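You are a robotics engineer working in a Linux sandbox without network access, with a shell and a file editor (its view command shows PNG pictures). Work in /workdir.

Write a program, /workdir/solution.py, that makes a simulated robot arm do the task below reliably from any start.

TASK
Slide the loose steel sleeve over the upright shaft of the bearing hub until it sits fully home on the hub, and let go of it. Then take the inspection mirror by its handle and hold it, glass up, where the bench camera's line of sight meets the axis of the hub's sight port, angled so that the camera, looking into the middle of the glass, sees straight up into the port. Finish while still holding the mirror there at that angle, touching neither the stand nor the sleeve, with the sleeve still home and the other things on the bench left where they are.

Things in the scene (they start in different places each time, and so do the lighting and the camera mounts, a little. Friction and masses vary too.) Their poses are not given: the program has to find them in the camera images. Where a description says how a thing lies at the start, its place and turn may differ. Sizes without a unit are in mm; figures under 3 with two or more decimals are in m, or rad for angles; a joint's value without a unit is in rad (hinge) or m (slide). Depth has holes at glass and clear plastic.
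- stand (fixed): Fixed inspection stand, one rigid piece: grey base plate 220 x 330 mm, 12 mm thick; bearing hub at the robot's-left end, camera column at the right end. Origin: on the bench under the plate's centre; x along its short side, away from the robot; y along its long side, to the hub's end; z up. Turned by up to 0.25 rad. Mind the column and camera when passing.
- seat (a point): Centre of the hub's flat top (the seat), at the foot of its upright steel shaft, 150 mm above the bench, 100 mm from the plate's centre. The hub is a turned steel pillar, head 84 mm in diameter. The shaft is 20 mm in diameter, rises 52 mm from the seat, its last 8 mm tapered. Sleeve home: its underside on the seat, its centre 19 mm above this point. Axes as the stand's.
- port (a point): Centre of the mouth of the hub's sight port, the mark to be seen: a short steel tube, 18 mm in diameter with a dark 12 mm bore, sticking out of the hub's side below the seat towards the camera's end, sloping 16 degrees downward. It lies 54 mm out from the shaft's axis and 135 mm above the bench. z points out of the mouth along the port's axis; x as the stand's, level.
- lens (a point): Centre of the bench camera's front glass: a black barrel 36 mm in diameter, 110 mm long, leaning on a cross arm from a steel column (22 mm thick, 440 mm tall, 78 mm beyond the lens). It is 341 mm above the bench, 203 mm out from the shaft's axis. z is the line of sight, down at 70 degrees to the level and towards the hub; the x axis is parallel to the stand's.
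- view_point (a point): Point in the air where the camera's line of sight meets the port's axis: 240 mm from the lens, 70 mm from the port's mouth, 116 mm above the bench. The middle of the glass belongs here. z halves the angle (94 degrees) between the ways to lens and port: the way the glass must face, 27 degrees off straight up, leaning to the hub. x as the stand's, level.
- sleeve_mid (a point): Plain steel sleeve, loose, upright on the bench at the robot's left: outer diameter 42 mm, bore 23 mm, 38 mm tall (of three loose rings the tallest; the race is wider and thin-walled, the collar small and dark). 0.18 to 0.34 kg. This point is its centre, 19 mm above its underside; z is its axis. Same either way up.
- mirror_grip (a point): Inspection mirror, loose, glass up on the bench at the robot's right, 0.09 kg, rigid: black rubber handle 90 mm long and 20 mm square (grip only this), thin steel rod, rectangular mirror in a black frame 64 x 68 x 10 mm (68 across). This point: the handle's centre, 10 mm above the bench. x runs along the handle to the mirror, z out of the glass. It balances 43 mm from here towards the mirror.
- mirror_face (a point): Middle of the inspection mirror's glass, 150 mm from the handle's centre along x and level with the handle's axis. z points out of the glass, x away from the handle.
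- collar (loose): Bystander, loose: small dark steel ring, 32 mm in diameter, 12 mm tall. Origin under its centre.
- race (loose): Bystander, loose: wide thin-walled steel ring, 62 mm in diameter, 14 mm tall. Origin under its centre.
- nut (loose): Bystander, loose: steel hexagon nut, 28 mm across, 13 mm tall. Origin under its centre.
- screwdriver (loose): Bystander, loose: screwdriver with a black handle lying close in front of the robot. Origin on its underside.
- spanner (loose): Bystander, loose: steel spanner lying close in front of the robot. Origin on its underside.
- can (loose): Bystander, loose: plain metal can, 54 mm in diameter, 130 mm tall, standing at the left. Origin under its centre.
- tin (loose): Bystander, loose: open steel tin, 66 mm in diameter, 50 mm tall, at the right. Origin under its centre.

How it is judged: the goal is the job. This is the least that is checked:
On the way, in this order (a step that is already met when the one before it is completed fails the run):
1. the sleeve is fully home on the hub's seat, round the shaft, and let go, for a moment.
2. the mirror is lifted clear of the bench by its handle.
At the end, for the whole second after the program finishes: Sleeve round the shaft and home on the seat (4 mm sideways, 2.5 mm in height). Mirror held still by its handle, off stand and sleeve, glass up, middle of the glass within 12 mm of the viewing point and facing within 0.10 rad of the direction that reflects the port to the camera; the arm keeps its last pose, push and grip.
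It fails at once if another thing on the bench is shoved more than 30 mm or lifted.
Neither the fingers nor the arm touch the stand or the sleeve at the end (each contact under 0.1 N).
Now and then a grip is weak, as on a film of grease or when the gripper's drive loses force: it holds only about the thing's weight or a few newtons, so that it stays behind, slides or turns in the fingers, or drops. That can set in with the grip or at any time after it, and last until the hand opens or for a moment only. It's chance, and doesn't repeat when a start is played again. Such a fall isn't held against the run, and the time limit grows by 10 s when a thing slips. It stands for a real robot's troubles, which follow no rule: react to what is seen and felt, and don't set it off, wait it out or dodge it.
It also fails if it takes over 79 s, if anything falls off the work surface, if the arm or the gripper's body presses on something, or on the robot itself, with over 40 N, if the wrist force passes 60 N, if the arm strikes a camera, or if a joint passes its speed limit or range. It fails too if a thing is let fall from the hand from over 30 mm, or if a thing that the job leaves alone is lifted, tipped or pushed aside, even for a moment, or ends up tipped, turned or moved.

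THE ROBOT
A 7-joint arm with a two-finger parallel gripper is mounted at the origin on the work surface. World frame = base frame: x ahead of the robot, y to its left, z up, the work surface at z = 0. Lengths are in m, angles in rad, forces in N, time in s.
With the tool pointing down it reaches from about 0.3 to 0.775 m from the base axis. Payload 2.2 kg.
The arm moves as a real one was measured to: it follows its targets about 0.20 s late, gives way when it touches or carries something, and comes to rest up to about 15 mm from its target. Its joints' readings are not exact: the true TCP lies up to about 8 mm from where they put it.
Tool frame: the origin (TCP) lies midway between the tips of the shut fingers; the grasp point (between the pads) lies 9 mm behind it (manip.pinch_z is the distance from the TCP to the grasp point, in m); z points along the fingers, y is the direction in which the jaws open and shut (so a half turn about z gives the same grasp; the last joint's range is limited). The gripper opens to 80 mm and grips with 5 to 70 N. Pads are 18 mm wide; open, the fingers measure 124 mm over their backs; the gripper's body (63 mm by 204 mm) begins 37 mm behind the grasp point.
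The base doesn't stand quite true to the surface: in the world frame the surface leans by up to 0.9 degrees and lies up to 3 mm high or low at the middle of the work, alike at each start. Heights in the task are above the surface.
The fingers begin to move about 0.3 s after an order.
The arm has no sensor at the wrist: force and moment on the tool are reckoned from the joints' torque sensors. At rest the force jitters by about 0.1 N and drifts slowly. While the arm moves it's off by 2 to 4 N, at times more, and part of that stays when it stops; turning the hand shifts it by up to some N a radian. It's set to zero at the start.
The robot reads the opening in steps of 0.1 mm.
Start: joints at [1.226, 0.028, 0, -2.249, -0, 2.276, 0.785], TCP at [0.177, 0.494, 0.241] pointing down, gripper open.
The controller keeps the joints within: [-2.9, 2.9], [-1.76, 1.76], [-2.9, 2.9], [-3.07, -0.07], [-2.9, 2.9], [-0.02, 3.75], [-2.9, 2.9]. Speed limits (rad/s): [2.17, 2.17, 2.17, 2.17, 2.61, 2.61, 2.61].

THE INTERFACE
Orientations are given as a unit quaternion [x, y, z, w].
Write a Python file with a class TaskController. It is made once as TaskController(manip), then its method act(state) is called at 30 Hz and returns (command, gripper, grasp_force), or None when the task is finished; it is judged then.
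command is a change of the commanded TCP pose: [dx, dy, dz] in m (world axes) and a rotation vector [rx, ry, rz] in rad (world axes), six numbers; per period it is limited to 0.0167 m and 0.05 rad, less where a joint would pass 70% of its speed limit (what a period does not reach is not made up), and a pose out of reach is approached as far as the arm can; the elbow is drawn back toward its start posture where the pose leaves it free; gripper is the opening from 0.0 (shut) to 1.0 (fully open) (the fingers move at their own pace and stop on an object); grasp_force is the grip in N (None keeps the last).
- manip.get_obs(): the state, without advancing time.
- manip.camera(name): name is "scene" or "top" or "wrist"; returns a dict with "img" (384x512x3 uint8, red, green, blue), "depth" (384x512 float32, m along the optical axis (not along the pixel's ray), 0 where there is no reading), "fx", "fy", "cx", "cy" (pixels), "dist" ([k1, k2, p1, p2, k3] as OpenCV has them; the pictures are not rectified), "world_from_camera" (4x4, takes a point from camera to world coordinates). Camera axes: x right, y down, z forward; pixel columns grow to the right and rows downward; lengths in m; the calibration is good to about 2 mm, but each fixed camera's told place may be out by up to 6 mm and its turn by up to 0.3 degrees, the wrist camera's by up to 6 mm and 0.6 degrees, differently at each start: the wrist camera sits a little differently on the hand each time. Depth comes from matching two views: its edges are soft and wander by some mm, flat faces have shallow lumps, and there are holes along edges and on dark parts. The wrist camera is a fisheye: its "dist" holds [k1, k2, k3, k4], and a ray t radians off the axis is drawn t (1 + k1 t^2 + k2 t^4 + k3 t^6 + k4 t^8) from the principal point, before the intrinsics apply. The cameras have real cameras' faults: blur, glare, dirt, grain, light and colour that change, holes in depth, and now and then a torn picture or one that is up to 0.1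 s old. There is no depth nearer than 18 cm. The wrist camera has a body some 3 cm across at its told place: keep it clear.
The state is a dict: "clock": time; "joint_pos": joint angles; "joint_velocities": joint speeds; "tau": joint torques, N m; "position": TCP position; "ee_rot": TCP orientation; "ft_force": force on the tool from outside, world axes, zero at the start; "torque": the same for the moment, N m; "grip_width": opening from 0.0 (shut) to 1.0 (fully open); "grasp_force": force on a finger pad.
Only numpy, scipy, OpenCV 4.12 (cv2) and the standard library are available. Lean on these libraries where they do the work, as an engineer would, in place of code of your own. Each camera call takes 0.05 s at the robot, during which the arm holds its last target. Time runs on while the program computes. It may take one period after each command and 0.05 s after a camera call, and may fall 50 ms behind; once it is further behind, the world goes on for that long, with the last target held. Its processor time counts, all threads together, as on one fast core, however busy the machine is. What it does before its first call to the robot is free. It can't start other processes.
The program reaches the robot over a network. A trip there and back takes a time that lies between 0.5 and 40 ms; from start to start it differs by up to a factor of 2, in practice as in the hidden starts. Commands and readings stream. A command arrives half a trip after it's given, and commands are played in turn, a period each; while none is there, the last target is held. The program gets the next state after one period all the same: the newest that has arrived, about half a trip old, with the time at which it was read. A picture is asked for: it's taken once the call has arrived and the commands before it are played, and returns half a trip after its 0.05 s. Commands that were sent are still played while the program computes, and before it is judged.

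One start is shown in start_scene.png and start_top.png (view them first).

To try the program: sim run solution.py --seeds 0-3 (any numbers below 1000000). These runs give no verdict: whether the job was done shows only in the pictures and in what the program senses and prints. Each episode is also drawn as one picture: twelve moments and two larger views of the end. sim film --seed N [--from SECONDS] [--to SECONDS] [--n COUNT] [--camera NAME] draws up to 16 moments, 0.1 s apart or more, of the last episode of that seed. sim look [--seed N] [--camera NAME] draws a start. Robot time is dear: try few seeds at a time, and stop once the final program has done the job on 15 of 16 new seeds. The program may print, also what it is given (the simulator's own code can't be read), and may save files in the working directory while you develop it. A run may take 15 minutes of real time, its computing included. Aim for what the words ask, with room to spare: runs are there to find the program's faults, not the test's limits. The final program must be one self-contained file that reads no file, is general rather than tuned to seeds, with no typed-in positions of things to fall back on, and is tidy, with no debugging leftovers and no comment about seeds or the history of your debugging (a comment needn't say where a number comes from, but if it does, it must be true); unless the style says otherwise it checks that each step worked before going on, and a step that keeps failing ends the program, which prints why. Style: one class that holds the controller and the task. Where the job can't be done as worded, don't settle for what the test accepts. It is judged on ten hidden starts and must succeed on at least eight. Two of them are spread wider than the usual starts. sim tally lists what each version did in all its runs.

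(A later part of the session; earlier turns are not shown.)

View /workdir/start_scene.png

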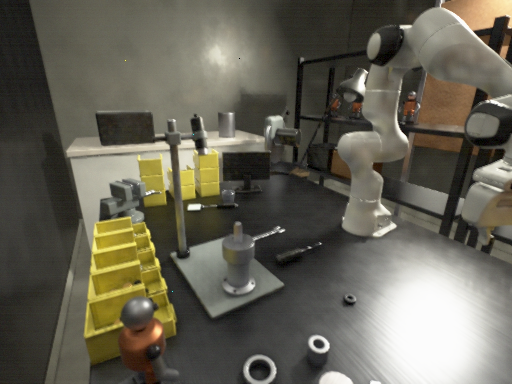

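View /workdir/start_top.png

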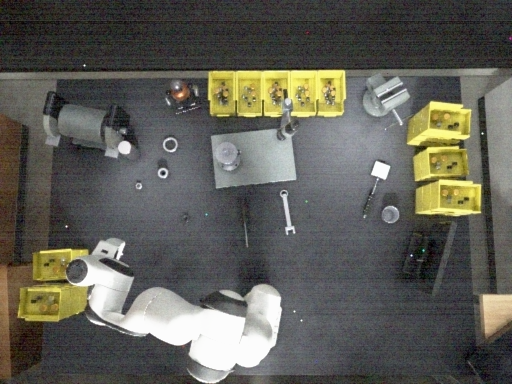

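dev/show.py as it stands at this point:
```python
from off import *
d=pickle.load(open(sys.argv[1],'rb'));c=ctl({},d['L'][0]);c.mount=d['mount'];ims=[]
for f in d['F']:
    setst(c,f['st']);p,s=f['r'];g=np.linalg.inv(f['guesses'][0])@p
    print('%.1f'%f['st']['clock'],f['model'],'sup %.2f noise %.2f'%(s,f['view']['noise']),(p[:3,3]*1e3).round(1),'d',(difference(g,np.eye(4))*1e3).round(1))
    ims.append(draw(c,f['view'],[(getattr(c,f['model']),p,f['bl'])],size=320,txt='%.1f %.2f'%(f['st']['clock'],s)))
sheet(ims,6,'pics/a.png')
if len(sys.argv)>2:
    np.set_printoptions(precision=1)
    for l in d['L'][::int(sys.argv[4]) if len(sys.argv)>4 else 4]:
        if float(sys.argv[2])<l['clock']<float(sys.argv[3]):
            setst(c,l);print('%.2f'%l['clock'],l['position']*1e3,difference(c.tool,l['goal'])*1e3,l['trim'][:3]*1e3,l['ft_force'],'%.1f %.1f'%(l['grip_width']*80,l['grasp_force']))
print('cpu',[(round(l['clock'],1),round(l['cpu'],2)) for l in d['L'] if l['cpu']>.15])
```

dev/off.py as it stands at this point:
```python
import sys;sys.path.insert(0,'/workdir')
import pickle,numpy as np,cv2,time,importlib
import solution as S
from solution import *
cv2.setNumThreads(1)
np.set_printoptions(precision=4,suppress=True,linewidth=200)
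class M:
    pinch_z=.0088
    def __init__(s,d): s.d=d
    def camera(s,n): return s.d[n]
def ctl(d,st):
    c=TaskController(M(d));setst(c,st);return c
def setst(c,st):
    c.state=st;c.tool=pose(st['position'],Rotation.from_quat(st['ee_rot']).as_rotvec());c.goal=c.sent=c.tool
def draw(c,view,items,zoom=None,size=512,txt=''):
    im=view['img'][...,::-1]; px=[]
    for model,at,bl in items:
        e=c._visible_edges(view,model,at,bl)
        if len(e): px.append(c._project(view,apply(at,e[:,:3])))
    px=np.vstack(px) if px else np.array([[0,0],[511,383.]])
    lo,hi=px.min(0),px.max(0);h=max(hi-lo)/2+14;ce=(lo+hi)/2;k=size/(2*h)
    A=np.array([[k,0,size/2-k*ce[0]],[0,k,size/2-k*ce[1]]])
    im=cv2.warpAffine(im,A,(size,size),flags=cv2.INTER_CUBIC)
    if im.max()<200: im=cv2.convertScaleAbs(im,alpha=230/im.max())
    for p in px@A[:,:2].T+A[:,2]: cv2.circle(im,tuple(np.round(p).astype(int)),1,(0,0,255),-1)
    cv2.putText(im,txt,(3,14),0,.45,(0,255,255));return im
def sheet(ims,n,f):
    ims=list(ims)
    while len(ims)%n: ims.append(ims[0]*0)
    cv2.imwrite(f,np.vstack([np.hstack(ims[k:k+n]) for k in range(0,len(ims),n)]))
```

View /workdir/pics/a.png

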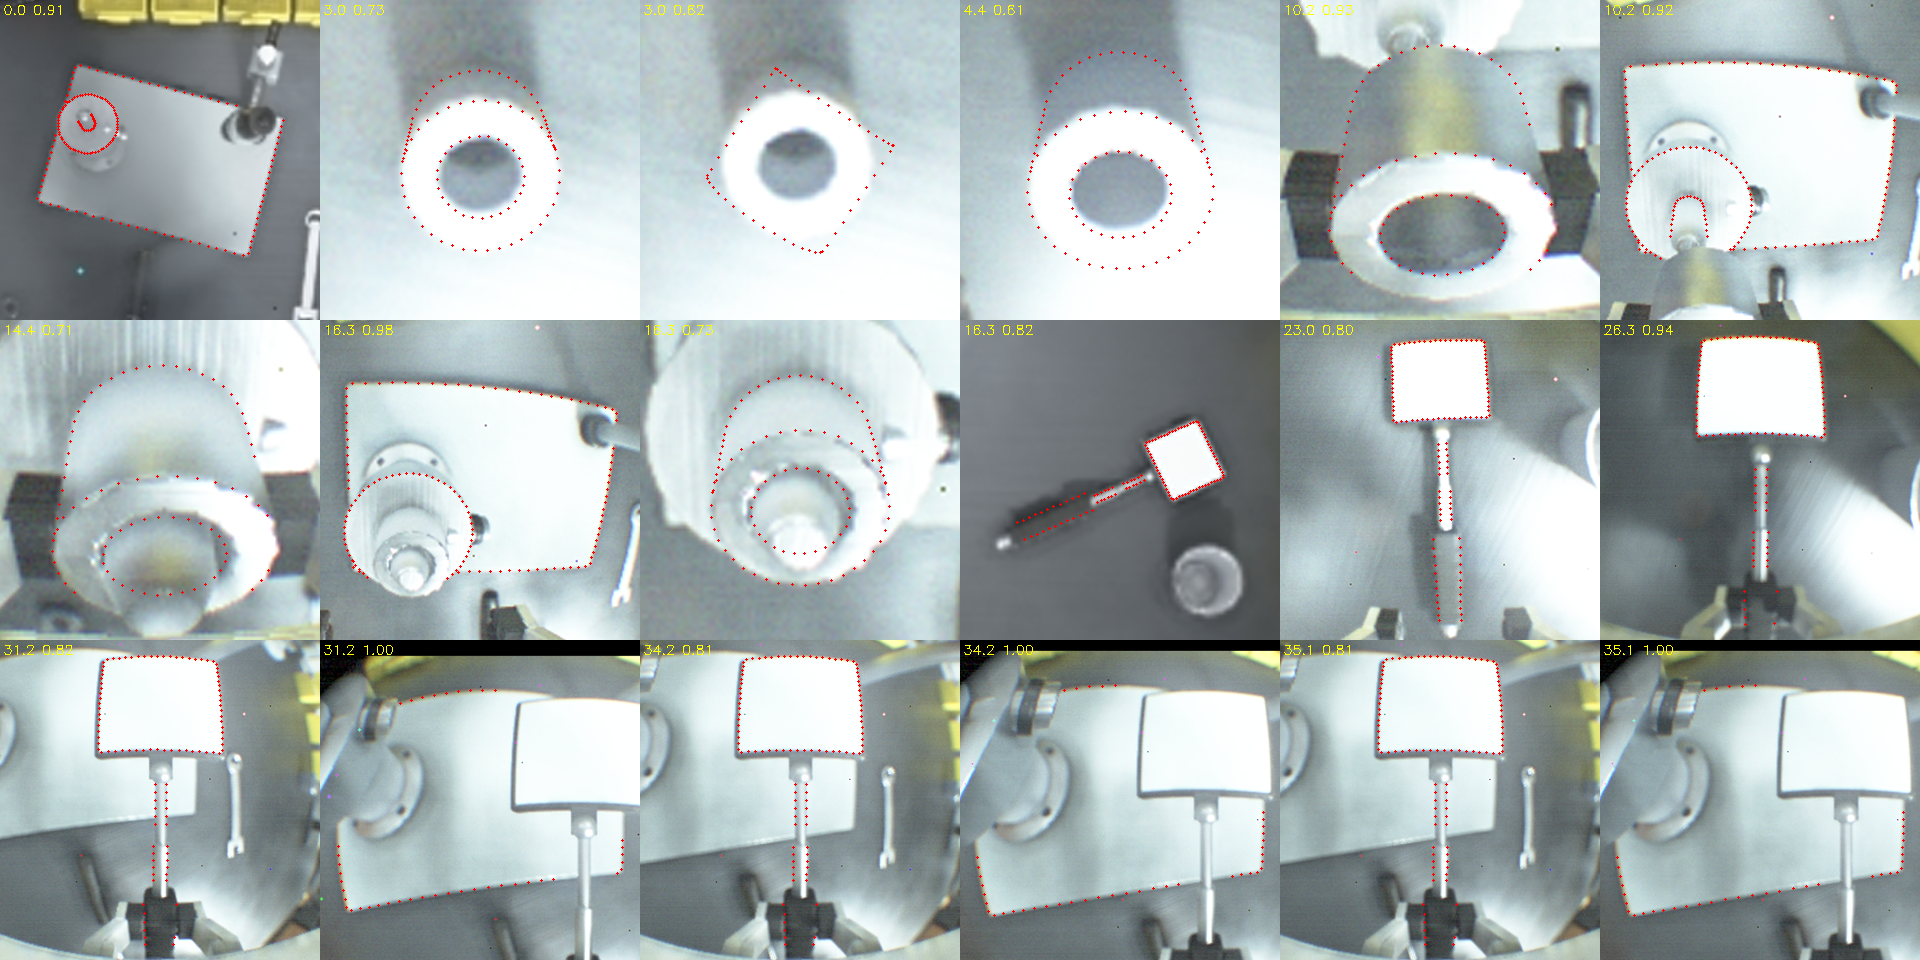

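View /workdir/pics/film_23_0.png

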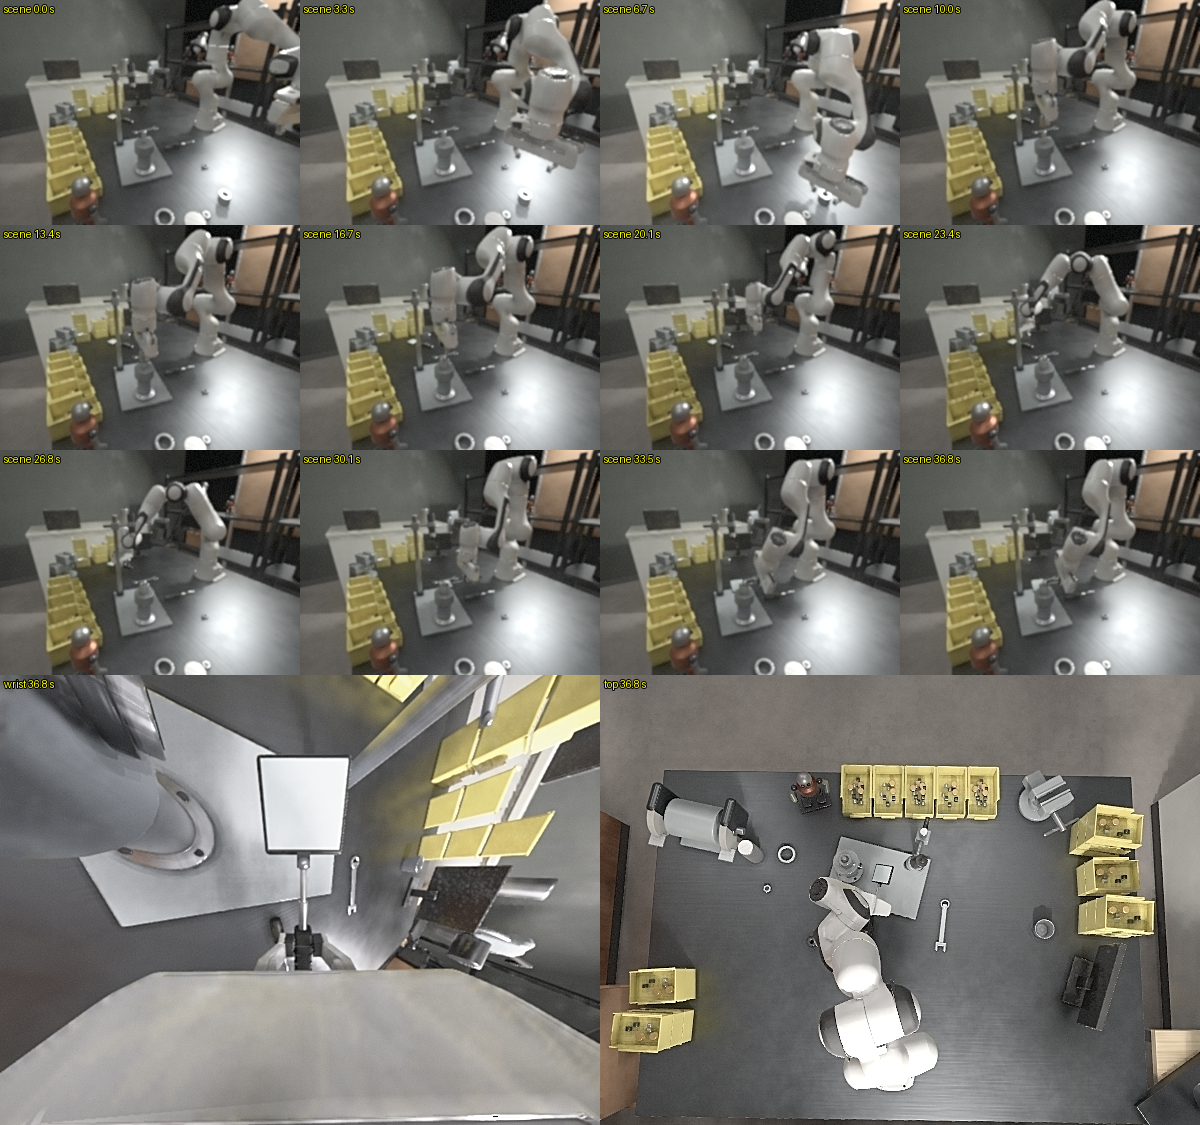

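```bash
cd /workdir; python3 dev/show.py data/run_225119_49.pkl 25.1 26 1 | tail -29; python3 dev/show.py data/run_225117_50.pkl 9.5 15 5; cat > dev/endchk.py <<'E'
# independent check of the end pose, from the two fixed cameras only
from off import *
from scipy.optimize import least_squares
ims=[]
for fn in sys.argv[1:]:
    d=pickle.load(open(fn,'rb'));c=ctl(d['end'],d['L'][-1]);c.mount=d['mount']
    G=pose(VIEW_POINT,(-GLASS_TILT,0,0));out=[]
    def glass(eye): return rectangle_edges((0,0,0),GLASS_HALF,14)*[1,1,1,1,1,1,0]
    for n in('top','scene'):
        v=c._look(n,1);c.stand=d['stand']
        arm=np.vstack([c._arm_spheres(c.state['joint_pos']),placed(c.tool,rod_spheres((0,-.08,-.08),(0,.08,-.08),.045))])
        st,s1=c._fit(v,c._stand_edges,[d['stand']],(6,6,4,6,6,15),arm)
        g,s2=c._fit(v,glass,[st@G],(5,5,5,20,20,20))
        e=g[:3,3]-(st@G)[:3,3];r=g[:3,3]-v['eye'];r/=np.linalg.norm(r);e-=r*(e@r)
        out.append('%s %s sup %.2f %.2f'%(n,(e*1e3).round(1),s1,s2));ims.append(draw(c,v,[(glass,st@G,None),(c._sleeve_edges,st@pose(SEAT+(0,0,.019)),None)],size=320))
    print(fn,*out)
sheet(ims,6,'pics/b.png')
E
python3 dev/endchk.py data/run*
```

View /workdir/pics/b.png

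```text
35.1 _mirror_edges sup 0.81 noise 0.66 [441.8  72.5 118.9] d [ 0.   0.  -0.2 -0.8 -1.8  0. ]
35.1 _stand_edges sup 1.00 noise 0.66 [565.2  69.9   4.7] d [ 0.1  0.1  0.  -0.3  1.   0.6]
25.13 [ 461.9 -396.4    8. ] [ 2.1 -2.6 -0.6 -0.6 -2.3 17. ] [ 5.4 -7.8 -0. ] [  2.9 -13.8  -0.2] 19.3 59.9
25.17 [ 461.9 -396.4    7.9] [ 2.1 -2.6 -0.6 -0.5 -2.3 17.9] [ 5.4 -7.8 -0. ] [  2.4 -13.3   0.9] 19.1 59.9
25.20 [ 461.9 -396.4    7.9] [ 2.2 -2.6 -0.6 -0.5 -2.3 18.6] [ 5.4 -7.8 -0. ] [  1.9 -13.    1.9] 19.1 59.9
25.23 [ 461.9 -396.4    7.9] [ 2.2 -2.6 -1.2 -0.4 -2.3 19.3] [ 4.8 -7.  -0. ] [  2.2 -13.4   1. ] 19.1 59.9
25.27 [ 461.9 -396.5    7.9] [ 2.2 -2.6 -3.1 -0.4 -2.4 20. ] [ 4.3 -6.3 -0. ] [  2.2 -13.4   1.2] 19.1 59.9
25.30 [ 462.  -396.5    7.9] [ 2.2 -2.6 -6.  -0.3 -2.5 20.7] [ 3.9 -5.7 -0. ] [  2.2 -13.3   1.1] 19.1 59.9
25.33 [ 462.  -396.5    7.9] [ 2.3 -2.7 -9.6 -0.2 -2.5 21.4] [ 3.5 -5.1 -0. ] [  2.2 -13.1   1.3] 19.1 59.9
25.37 [ 462.  -396.5    7.9] [  2.3  -2.7 -13.8  -0.1  -2.6  21.9] [ 3.2 -4.6 -0. ] [  2.1 -13.    1.7] 19.1 59.9
25.40 [ 462.  -396.5    8. ] [  2.3  -2.7 -18.3  -0.1  -2.7  22.2] [ 2.8 -4.1 -0. ] [  2.4 -13.3   1.1] 19.1 59.9
25.43 [ 462.1 -396.5    8. ] [  2.3  -2.7 -22.8  -0.2  -2.7  22.3] [ 2.6 -3.7 -0. ] [  2.7 -13.8  -0.7] 19.1 59.9
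25.47 [ 462.1 -396.6    8.1] [  2.4  -2.8 -27.2  -0.5  -2.6  22.2] [ 2.3 -3.4 -0. ] [  2.6 -13.8  -1.4] 19.1 59.9
25.50 [ 462.2 -396.8    8.5] [  2.5  -3.  -31.   -1.2  -2.8  21.9] [ 2.1 -3.  -0. ] [  2.3 -13.7  -1.5] 19.1 59.9
25.53 [ 462.5 -397.1    9.4] [  2.8  -3.3 -33.7  -2.4  -3.5  21.3] [ 1.9 -2.7 -0. ] [  1.9 -14.   -1.7] 19.1 59.9
25.57 [ 463.1 -397.6   10.8] [  3.4  -3.8 -35.2  -4.2  -4.9  20.6] [ 1.7 -2.4 -0. ] [  2.3 -14.4  -2.4] 19.1 45.0
25.60 [ 463.8 -398.1   12.8] [  4.1  -4.3 -35.   -6.   -6.3  20. ] [ 1.5 -2.2 -0. ] [  2.9 -14.4  -2.5] 19.6 14.2
25.63 [ 464.5 -398.5   15.4] [  4.8  -4.7 -33.1  -7.1  -7.5  19.3] [ 1.4 -2.  -0. ] [  2.5 -14.3  -2.1] 19.8 7.1
25.67 [ 465.3 -398.9   18.6] [  5.6  -5.1 -30.   -7.8  -8.4  18.5] [ 1.4 -2.  -0. ] [  2.7 -14.   -2. ] 19.1 60.0
25.70 [ 466.1 -399.3   22. ] [  6.3  -5.4 -26.5  -8.1  -9.1  17.8] [ 1.4 -2.  -0. ] [  2.5 -14.7  -1. ] 18.9 60.0
25.73 [ 466.8 -399.6   25.7] [  7.   -5.7 -22.8  -8.3  -9.8  17. ] [ 1.4 -2.  -0. ] [  2.5 -13.7  -0.2] 18.9 60.0
25.77 [ 467.4 -399.8   29.3] [  7.6  -6.  -19.2  -8.5 -10.6  16.3] [ 1.4 -2.  -0. ] [  2.5 -13.9   0.6] 18.9 60.0
25.80 [ 467.8 -400.    32.7] [  8.1  -6.2 -15.8  -8.8 -11.4  15.7] [ 1.4 -2.  -0. ] [  2.4 -14.    0.1] 18.9 60.0
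25.83 [ 468.1 -400.1   35.7] [  8.4  -6.2 -12.9  -9.  -12.   15.2] [ 1.4 -2.  -0. ] [  2.5 -14.    0.3] 18.9 60.0
25.87 [ 468.2 -400.1   38.1] [  8.5  -6.2 -10.4  -9.1 -12.6  14.8] [ 1.4 -2.  -0. ] [  2.2 -13.7  -0.1] 18.9 60.0
25.90 [ 468.1 -400.    39.9] [  8.4  -6.1  -8.6  -9.1 -12.9  14.5] [ 1.4 -2.  -0. ] [  2.2 -14.1  -0.5] 18.9 60.0
25.93 [ 468.  -399.8   41.2] [  8.2  -6.   -7.3  -9.  -13.1  14.3] [ 1.4 -2.  -0. ] [  2.4 -14.1   0.1] 18.9 60.0
25.97 [ 467.7 -399.6   42. ] [  8.   -5.8  -6.5  -8.8 -13.1  14.1] [ 1.4 -2.  -0. ] [  2.6 -14.5   0.2] 18.9 60.0
cpu [(0.0, 0.43), (16.3, 0.98), (26.3, 0.15)]
0.0 _stand_edges sup 0.87 noise 0.50 [543.   96.5   1.3] d [-1.5 -1.3 -0.5 -0.1  0.1  2.5]
2.9 _sleeve_edges sup 0.79 noise 0.56 [375.5 401.4  21.5] d [-0.1 -0.1 -1.1 -0.6 -9.1 -0. ]
4.3 _sleeve_edges sup 0.86 noise 0.48 [373.3 400.9  20.3] d [-2.3 -0.6 -1.1  3.9 -1.4  0. ]
9.8 _sleeve_edges sup 0.78 noise 0.66 [512.6 192.  250.3] d [-1.6  2.8  0.3  4.2 18.5  0. ]
9.8 _stand_edges sup 0.92 noise 0.66 [556.   91.7   1.9] d [ 11.7  -7.6   0.5  -8.1 -17.7  19.2]
14.2 _sleeve_edges sup 0.73 noise 0.65 [524.2 186.2 171.4] d [-0.2  0.1  1.1 -0.8  5.1  0. ]
16.1 _stand_edges sup 0.98 noise 0.69 [555.8  91.3   2.4] d [-0.3 -0.4  0.5  0.2 -1.8  1.5]
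16.1 _sleeve_edges sup 0.72 noise 0.69 [525.7 186.  168.6] d [-1.4 -0.8 -2.7  0.5  0.9 -0. ]
16.1 _mirror_edges sup 0.94 noise 0.53 [ 548.4 -294.4    8. ] d [  0.5  -0.1  -0.    0.    0.3 -29.3]
22.3 _mirror_edges sup 0.85 noise 0.44 [ 560.1 -305.2    9.8] d [ 15.9  -1.6   1.9  -0.8 -19.8  17.3]
26.2 _mirror_edges sup 0.82 noise 0.42 [ 562.8 -302.5   43.4] d [-1.2  2.3 -0.8  4.2 -8.2 14.7]
30.8 _mirror_edges sup 0.83 noise 0.34 [423.6  22.7 138.3] d [ 0.3 -0.2 -0.2  1.1  2.4  1.5]
30.8 _stand_edges sup 0.76 noise 0.34 [548.7  95.4  -0.9] d [-5.9  5.8 -3.1  3.6 -1.2 -2.7]
33.9 _mirror_edges sup 0.81 noise 0.39 [436.4  44.  111.8] d [-0.1 -0.2 -0.2  0.6 -2.9  1. ]
33.9 _stand_edges sup 0.82 noise 0.39 [548.3  95.8  -0.6] d [-0.3  0.5  0.3  3.1  0.3  4.1]
34.8 _mirror_edges sup 0.79 noise 0.43 [436.4  43.7 111.7] d [ 0.  -0.  -0.1  0.8 -0.9  0.4]
34.8 _stand_edges sup 0.82 noise 0.43 [548.4  95.5  -0.8] d [ 0.1 -0.3 -0.2  0.5  0.8  0.1]
9.61 [516.6 189.4 247.2] [ -4.1  -2.5  -8.1 -11.7  -9.1  -4.2] [ 0.  0. -0.] [-4.5  0.8 -1.6] 41.2 60.0
9.78 [516.4 190.1 247.2] [ -4.4  -1.6  -7.8 -10.8  -8.3  -3.1] [0.3 0.1 0.1] [-4.5  0.6 -1.4] 41.2 60.0
10.12 [516.9 189.4 247.2] [-6.3 -0.8 -0.9 -8.6  1.6 -9.5] [1.8 1.1 0.6] [-4.8  0.6 -1.7] 41.2 60.0
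10.28 [517.3 188.9 245.1] [ -9.7   1.3   8.1  -8.3  20.3 -16.8] [3.5 1.9 1. ] [-4.5  0.6 -1.2] 41.2 60.0
10.45 [520.5 187.1 237.8] [ -9.3   1.3   9.1  -8.4  30.2 -15.6] [5.7 2.4 1.1] [-4.4  0.9 -0.3] 41.2 60.0
10.62 [526.7 185.3 227.9] [-3.4 -0.2  0.1 -7.  19.7 -7.7] [7.3 2.8 1.2] [-3.3  1.  -2.3] 41.2 60.0
10.78 [530.4 184.8 221.9] [ 0.3 -0.7 -5.9 -5.4 12.2 -2.5] [7.7 3.1 1.2] [-3.5  0.3 -2.2] 41.2 60.0
10.95 [532.  185.7 221.7] [ 1.9  0.2 -6.1 -2.1  5.5  0.3] [7.1 3.2 2.7] [-3.4  0.3 -2.6] 41.2 60.0
11.12 [532.6 186.6 222. ] [ 2.5  1.1 -5.8  0.3  2.   1.4] [6.1 2.8 5.2] [-3.2  0.5 -2.8] 41.2 60.0
11.28 [532.7 186.9 222. ] [ 2.6  1.4 -5.8  1.5  1.8  1.7] [5.  2.3 7.6] [-3.2 -0.  -2.9] 41.2 60.0
11.45 [532.8 186.9 222.4] [ 2.7  1.4 -5.4  2.8  1.4  1.4] [ 3.9  1.7 10. ] [-3.1 -0.1 -3.1] 41.2 60.0
11.62 [533.2 187.  224.5] [ 3.1  1.5 -3.3  5.2 -1.6  1.1] [ 2.7  1.1 11.7] [-3.1 -0.  -3.6] 41.2 60.0
11.78 [533.6 187.3 227. ] [ 3.5  1.8 -0.7  7.9 -5.5  1. ] [ 1.3  0.4 12. ] [-3.3 -0.3 -4.4] 41.2 60.0
11.95 [533.8 187.5 228.5] [ 3.7  2.   0.7  9.6 -7.5  1.1] [-0.2 -0.4 11.9] [-3.3 -0.9 -4.3] 41.2 60.0
12.12 [533.8 187.6 228.6] [ 3.6  2.1  5.4 10.4 -7.5  1.2] [-1.7 -1.3 11.7] [-3.2 -1.  -4.3] 41.2 60.0
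12.28 [532.6 187.3 227.2] [ 2.3  1.7 11.6 10.  -4.4  1.2] [-3.1 -2.1 11.7] [-3.2 -0.6 -2.9] 41.2 60.0
12.45 [528.6 185.9 222.7] [-1.9  0.3 14.7  7.1  5.6  1. ] [-3.1 -2.5 11.7] [-3.6 -0.6 -1.6] 41.2 60.0
12.62 [525.1 184.4 217.7] [-5.6 -1.2 17.3  3.6 13.   1.9] [-1.4 -2.2 11.7] [-4.1  0.5 -0.3] 41.2 60.0
12.78 [526.5 184.2 212.5] [-4.3 -1.5 19.7  2.8  6.2  3.7] [-0.9 -2.1 11.7] [-4.9  0.8  0.2] 41.2 60.0
12.95 [527.5 184.2 204.8] [-3.4 -1.5 19.6  1.8  4.6  4.3] [-0.9 -2.1 11.7] [-3.9  0.7 -0.9] 41.2 60.0
13.12 [527.7 184.2 196.1] [-3.4 -1.5 18.5  0.8  5.5  4.5] [-0.9 -2.1 11.7] [-3.8  0.1 -1.2] 41.2 60.0
13.28 [527.8 184.2 188.2] [-3.5 -1.6 18.2  0.2  5.8  4.6] [-0.9 -2.1 11.7] [-3.7  0.7 -0.7] 41.2 60.0
13.45 [527.9 184.2 180.8] [-3.5 -1.6 18.4 -0.1  5.8  4.6] [-0.9 -2.1 11.7] [-3.5  0.5 -0. ] 41.2 60.0
13.62 [528.  184.2 173.3] [-3.5 -1.6 15.5 -0.4  5.6  4.7] [-0.9 -2.1 11.7] [-3.6  0.5 -1.1] 41.2 60.0
13.78 [528.3 184.4 167.3] [-3.2 -1.5  9.5 -0.5  5.1  4.9] [-0.9 -2.1 11.7] [-2.9  1.3 -0.1] 41.2 60.0
13.95 [528.5 184.4 167.3] [-3.1 -1.5  9.5  0.2  4.7  4.8] [-0.9 -2.1 11.7] [-3.8  1.  -0.1] 41.2 60.0
14.12 [528.5 184.4 167.3] [-3.1 -1.5  9.5  0.5  4.8  4.9] [-0.9 -2.1 11.7] [-3.8  1.   0.1] 41.2 60.0
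14.46 [528.5 184.4 167.3] [ 0.   0.  -0.   0.3  0.1  0.3] [0. 0. 0.] [-3.8  0.7  0.2] 41.2 60.0
14.62 [528.5 184.4 167.2] [ 0.  -0.  -0.   1.2  0.4 -0. ] [0. 0. 0.] [-3.5  1.   0.4] 41.2 60.0
14.79 [528.4 184.7 167.2] [-0.1  0.3 -0.1  1.7  0.7  0.4] [0. 0. 0.] [-3.6  1.   0.3] 52.7 0.0
14.96 [528.3 185.  167.2] [ -0.2   0.6 -10.9   2.2   0.8   0.8] [0. 0. 0.] [-3.8  1.2  0.3] 63.5 0.0
cpu [(0.0, 0.47), (16.1, 0.95)]
data/run_225117_50.pkl top [-0.8 -1.4 -0.2] sup 0.72 1.00 scene [-0.8 -2.2  3.8] sup 0.69 0.98
data/run_225119_49.pkl top [-1.7  1.8 -0.3] sup 0.94 1.00 scene [-3.2 -0.9  3.9] sup 0.80 0.70
```

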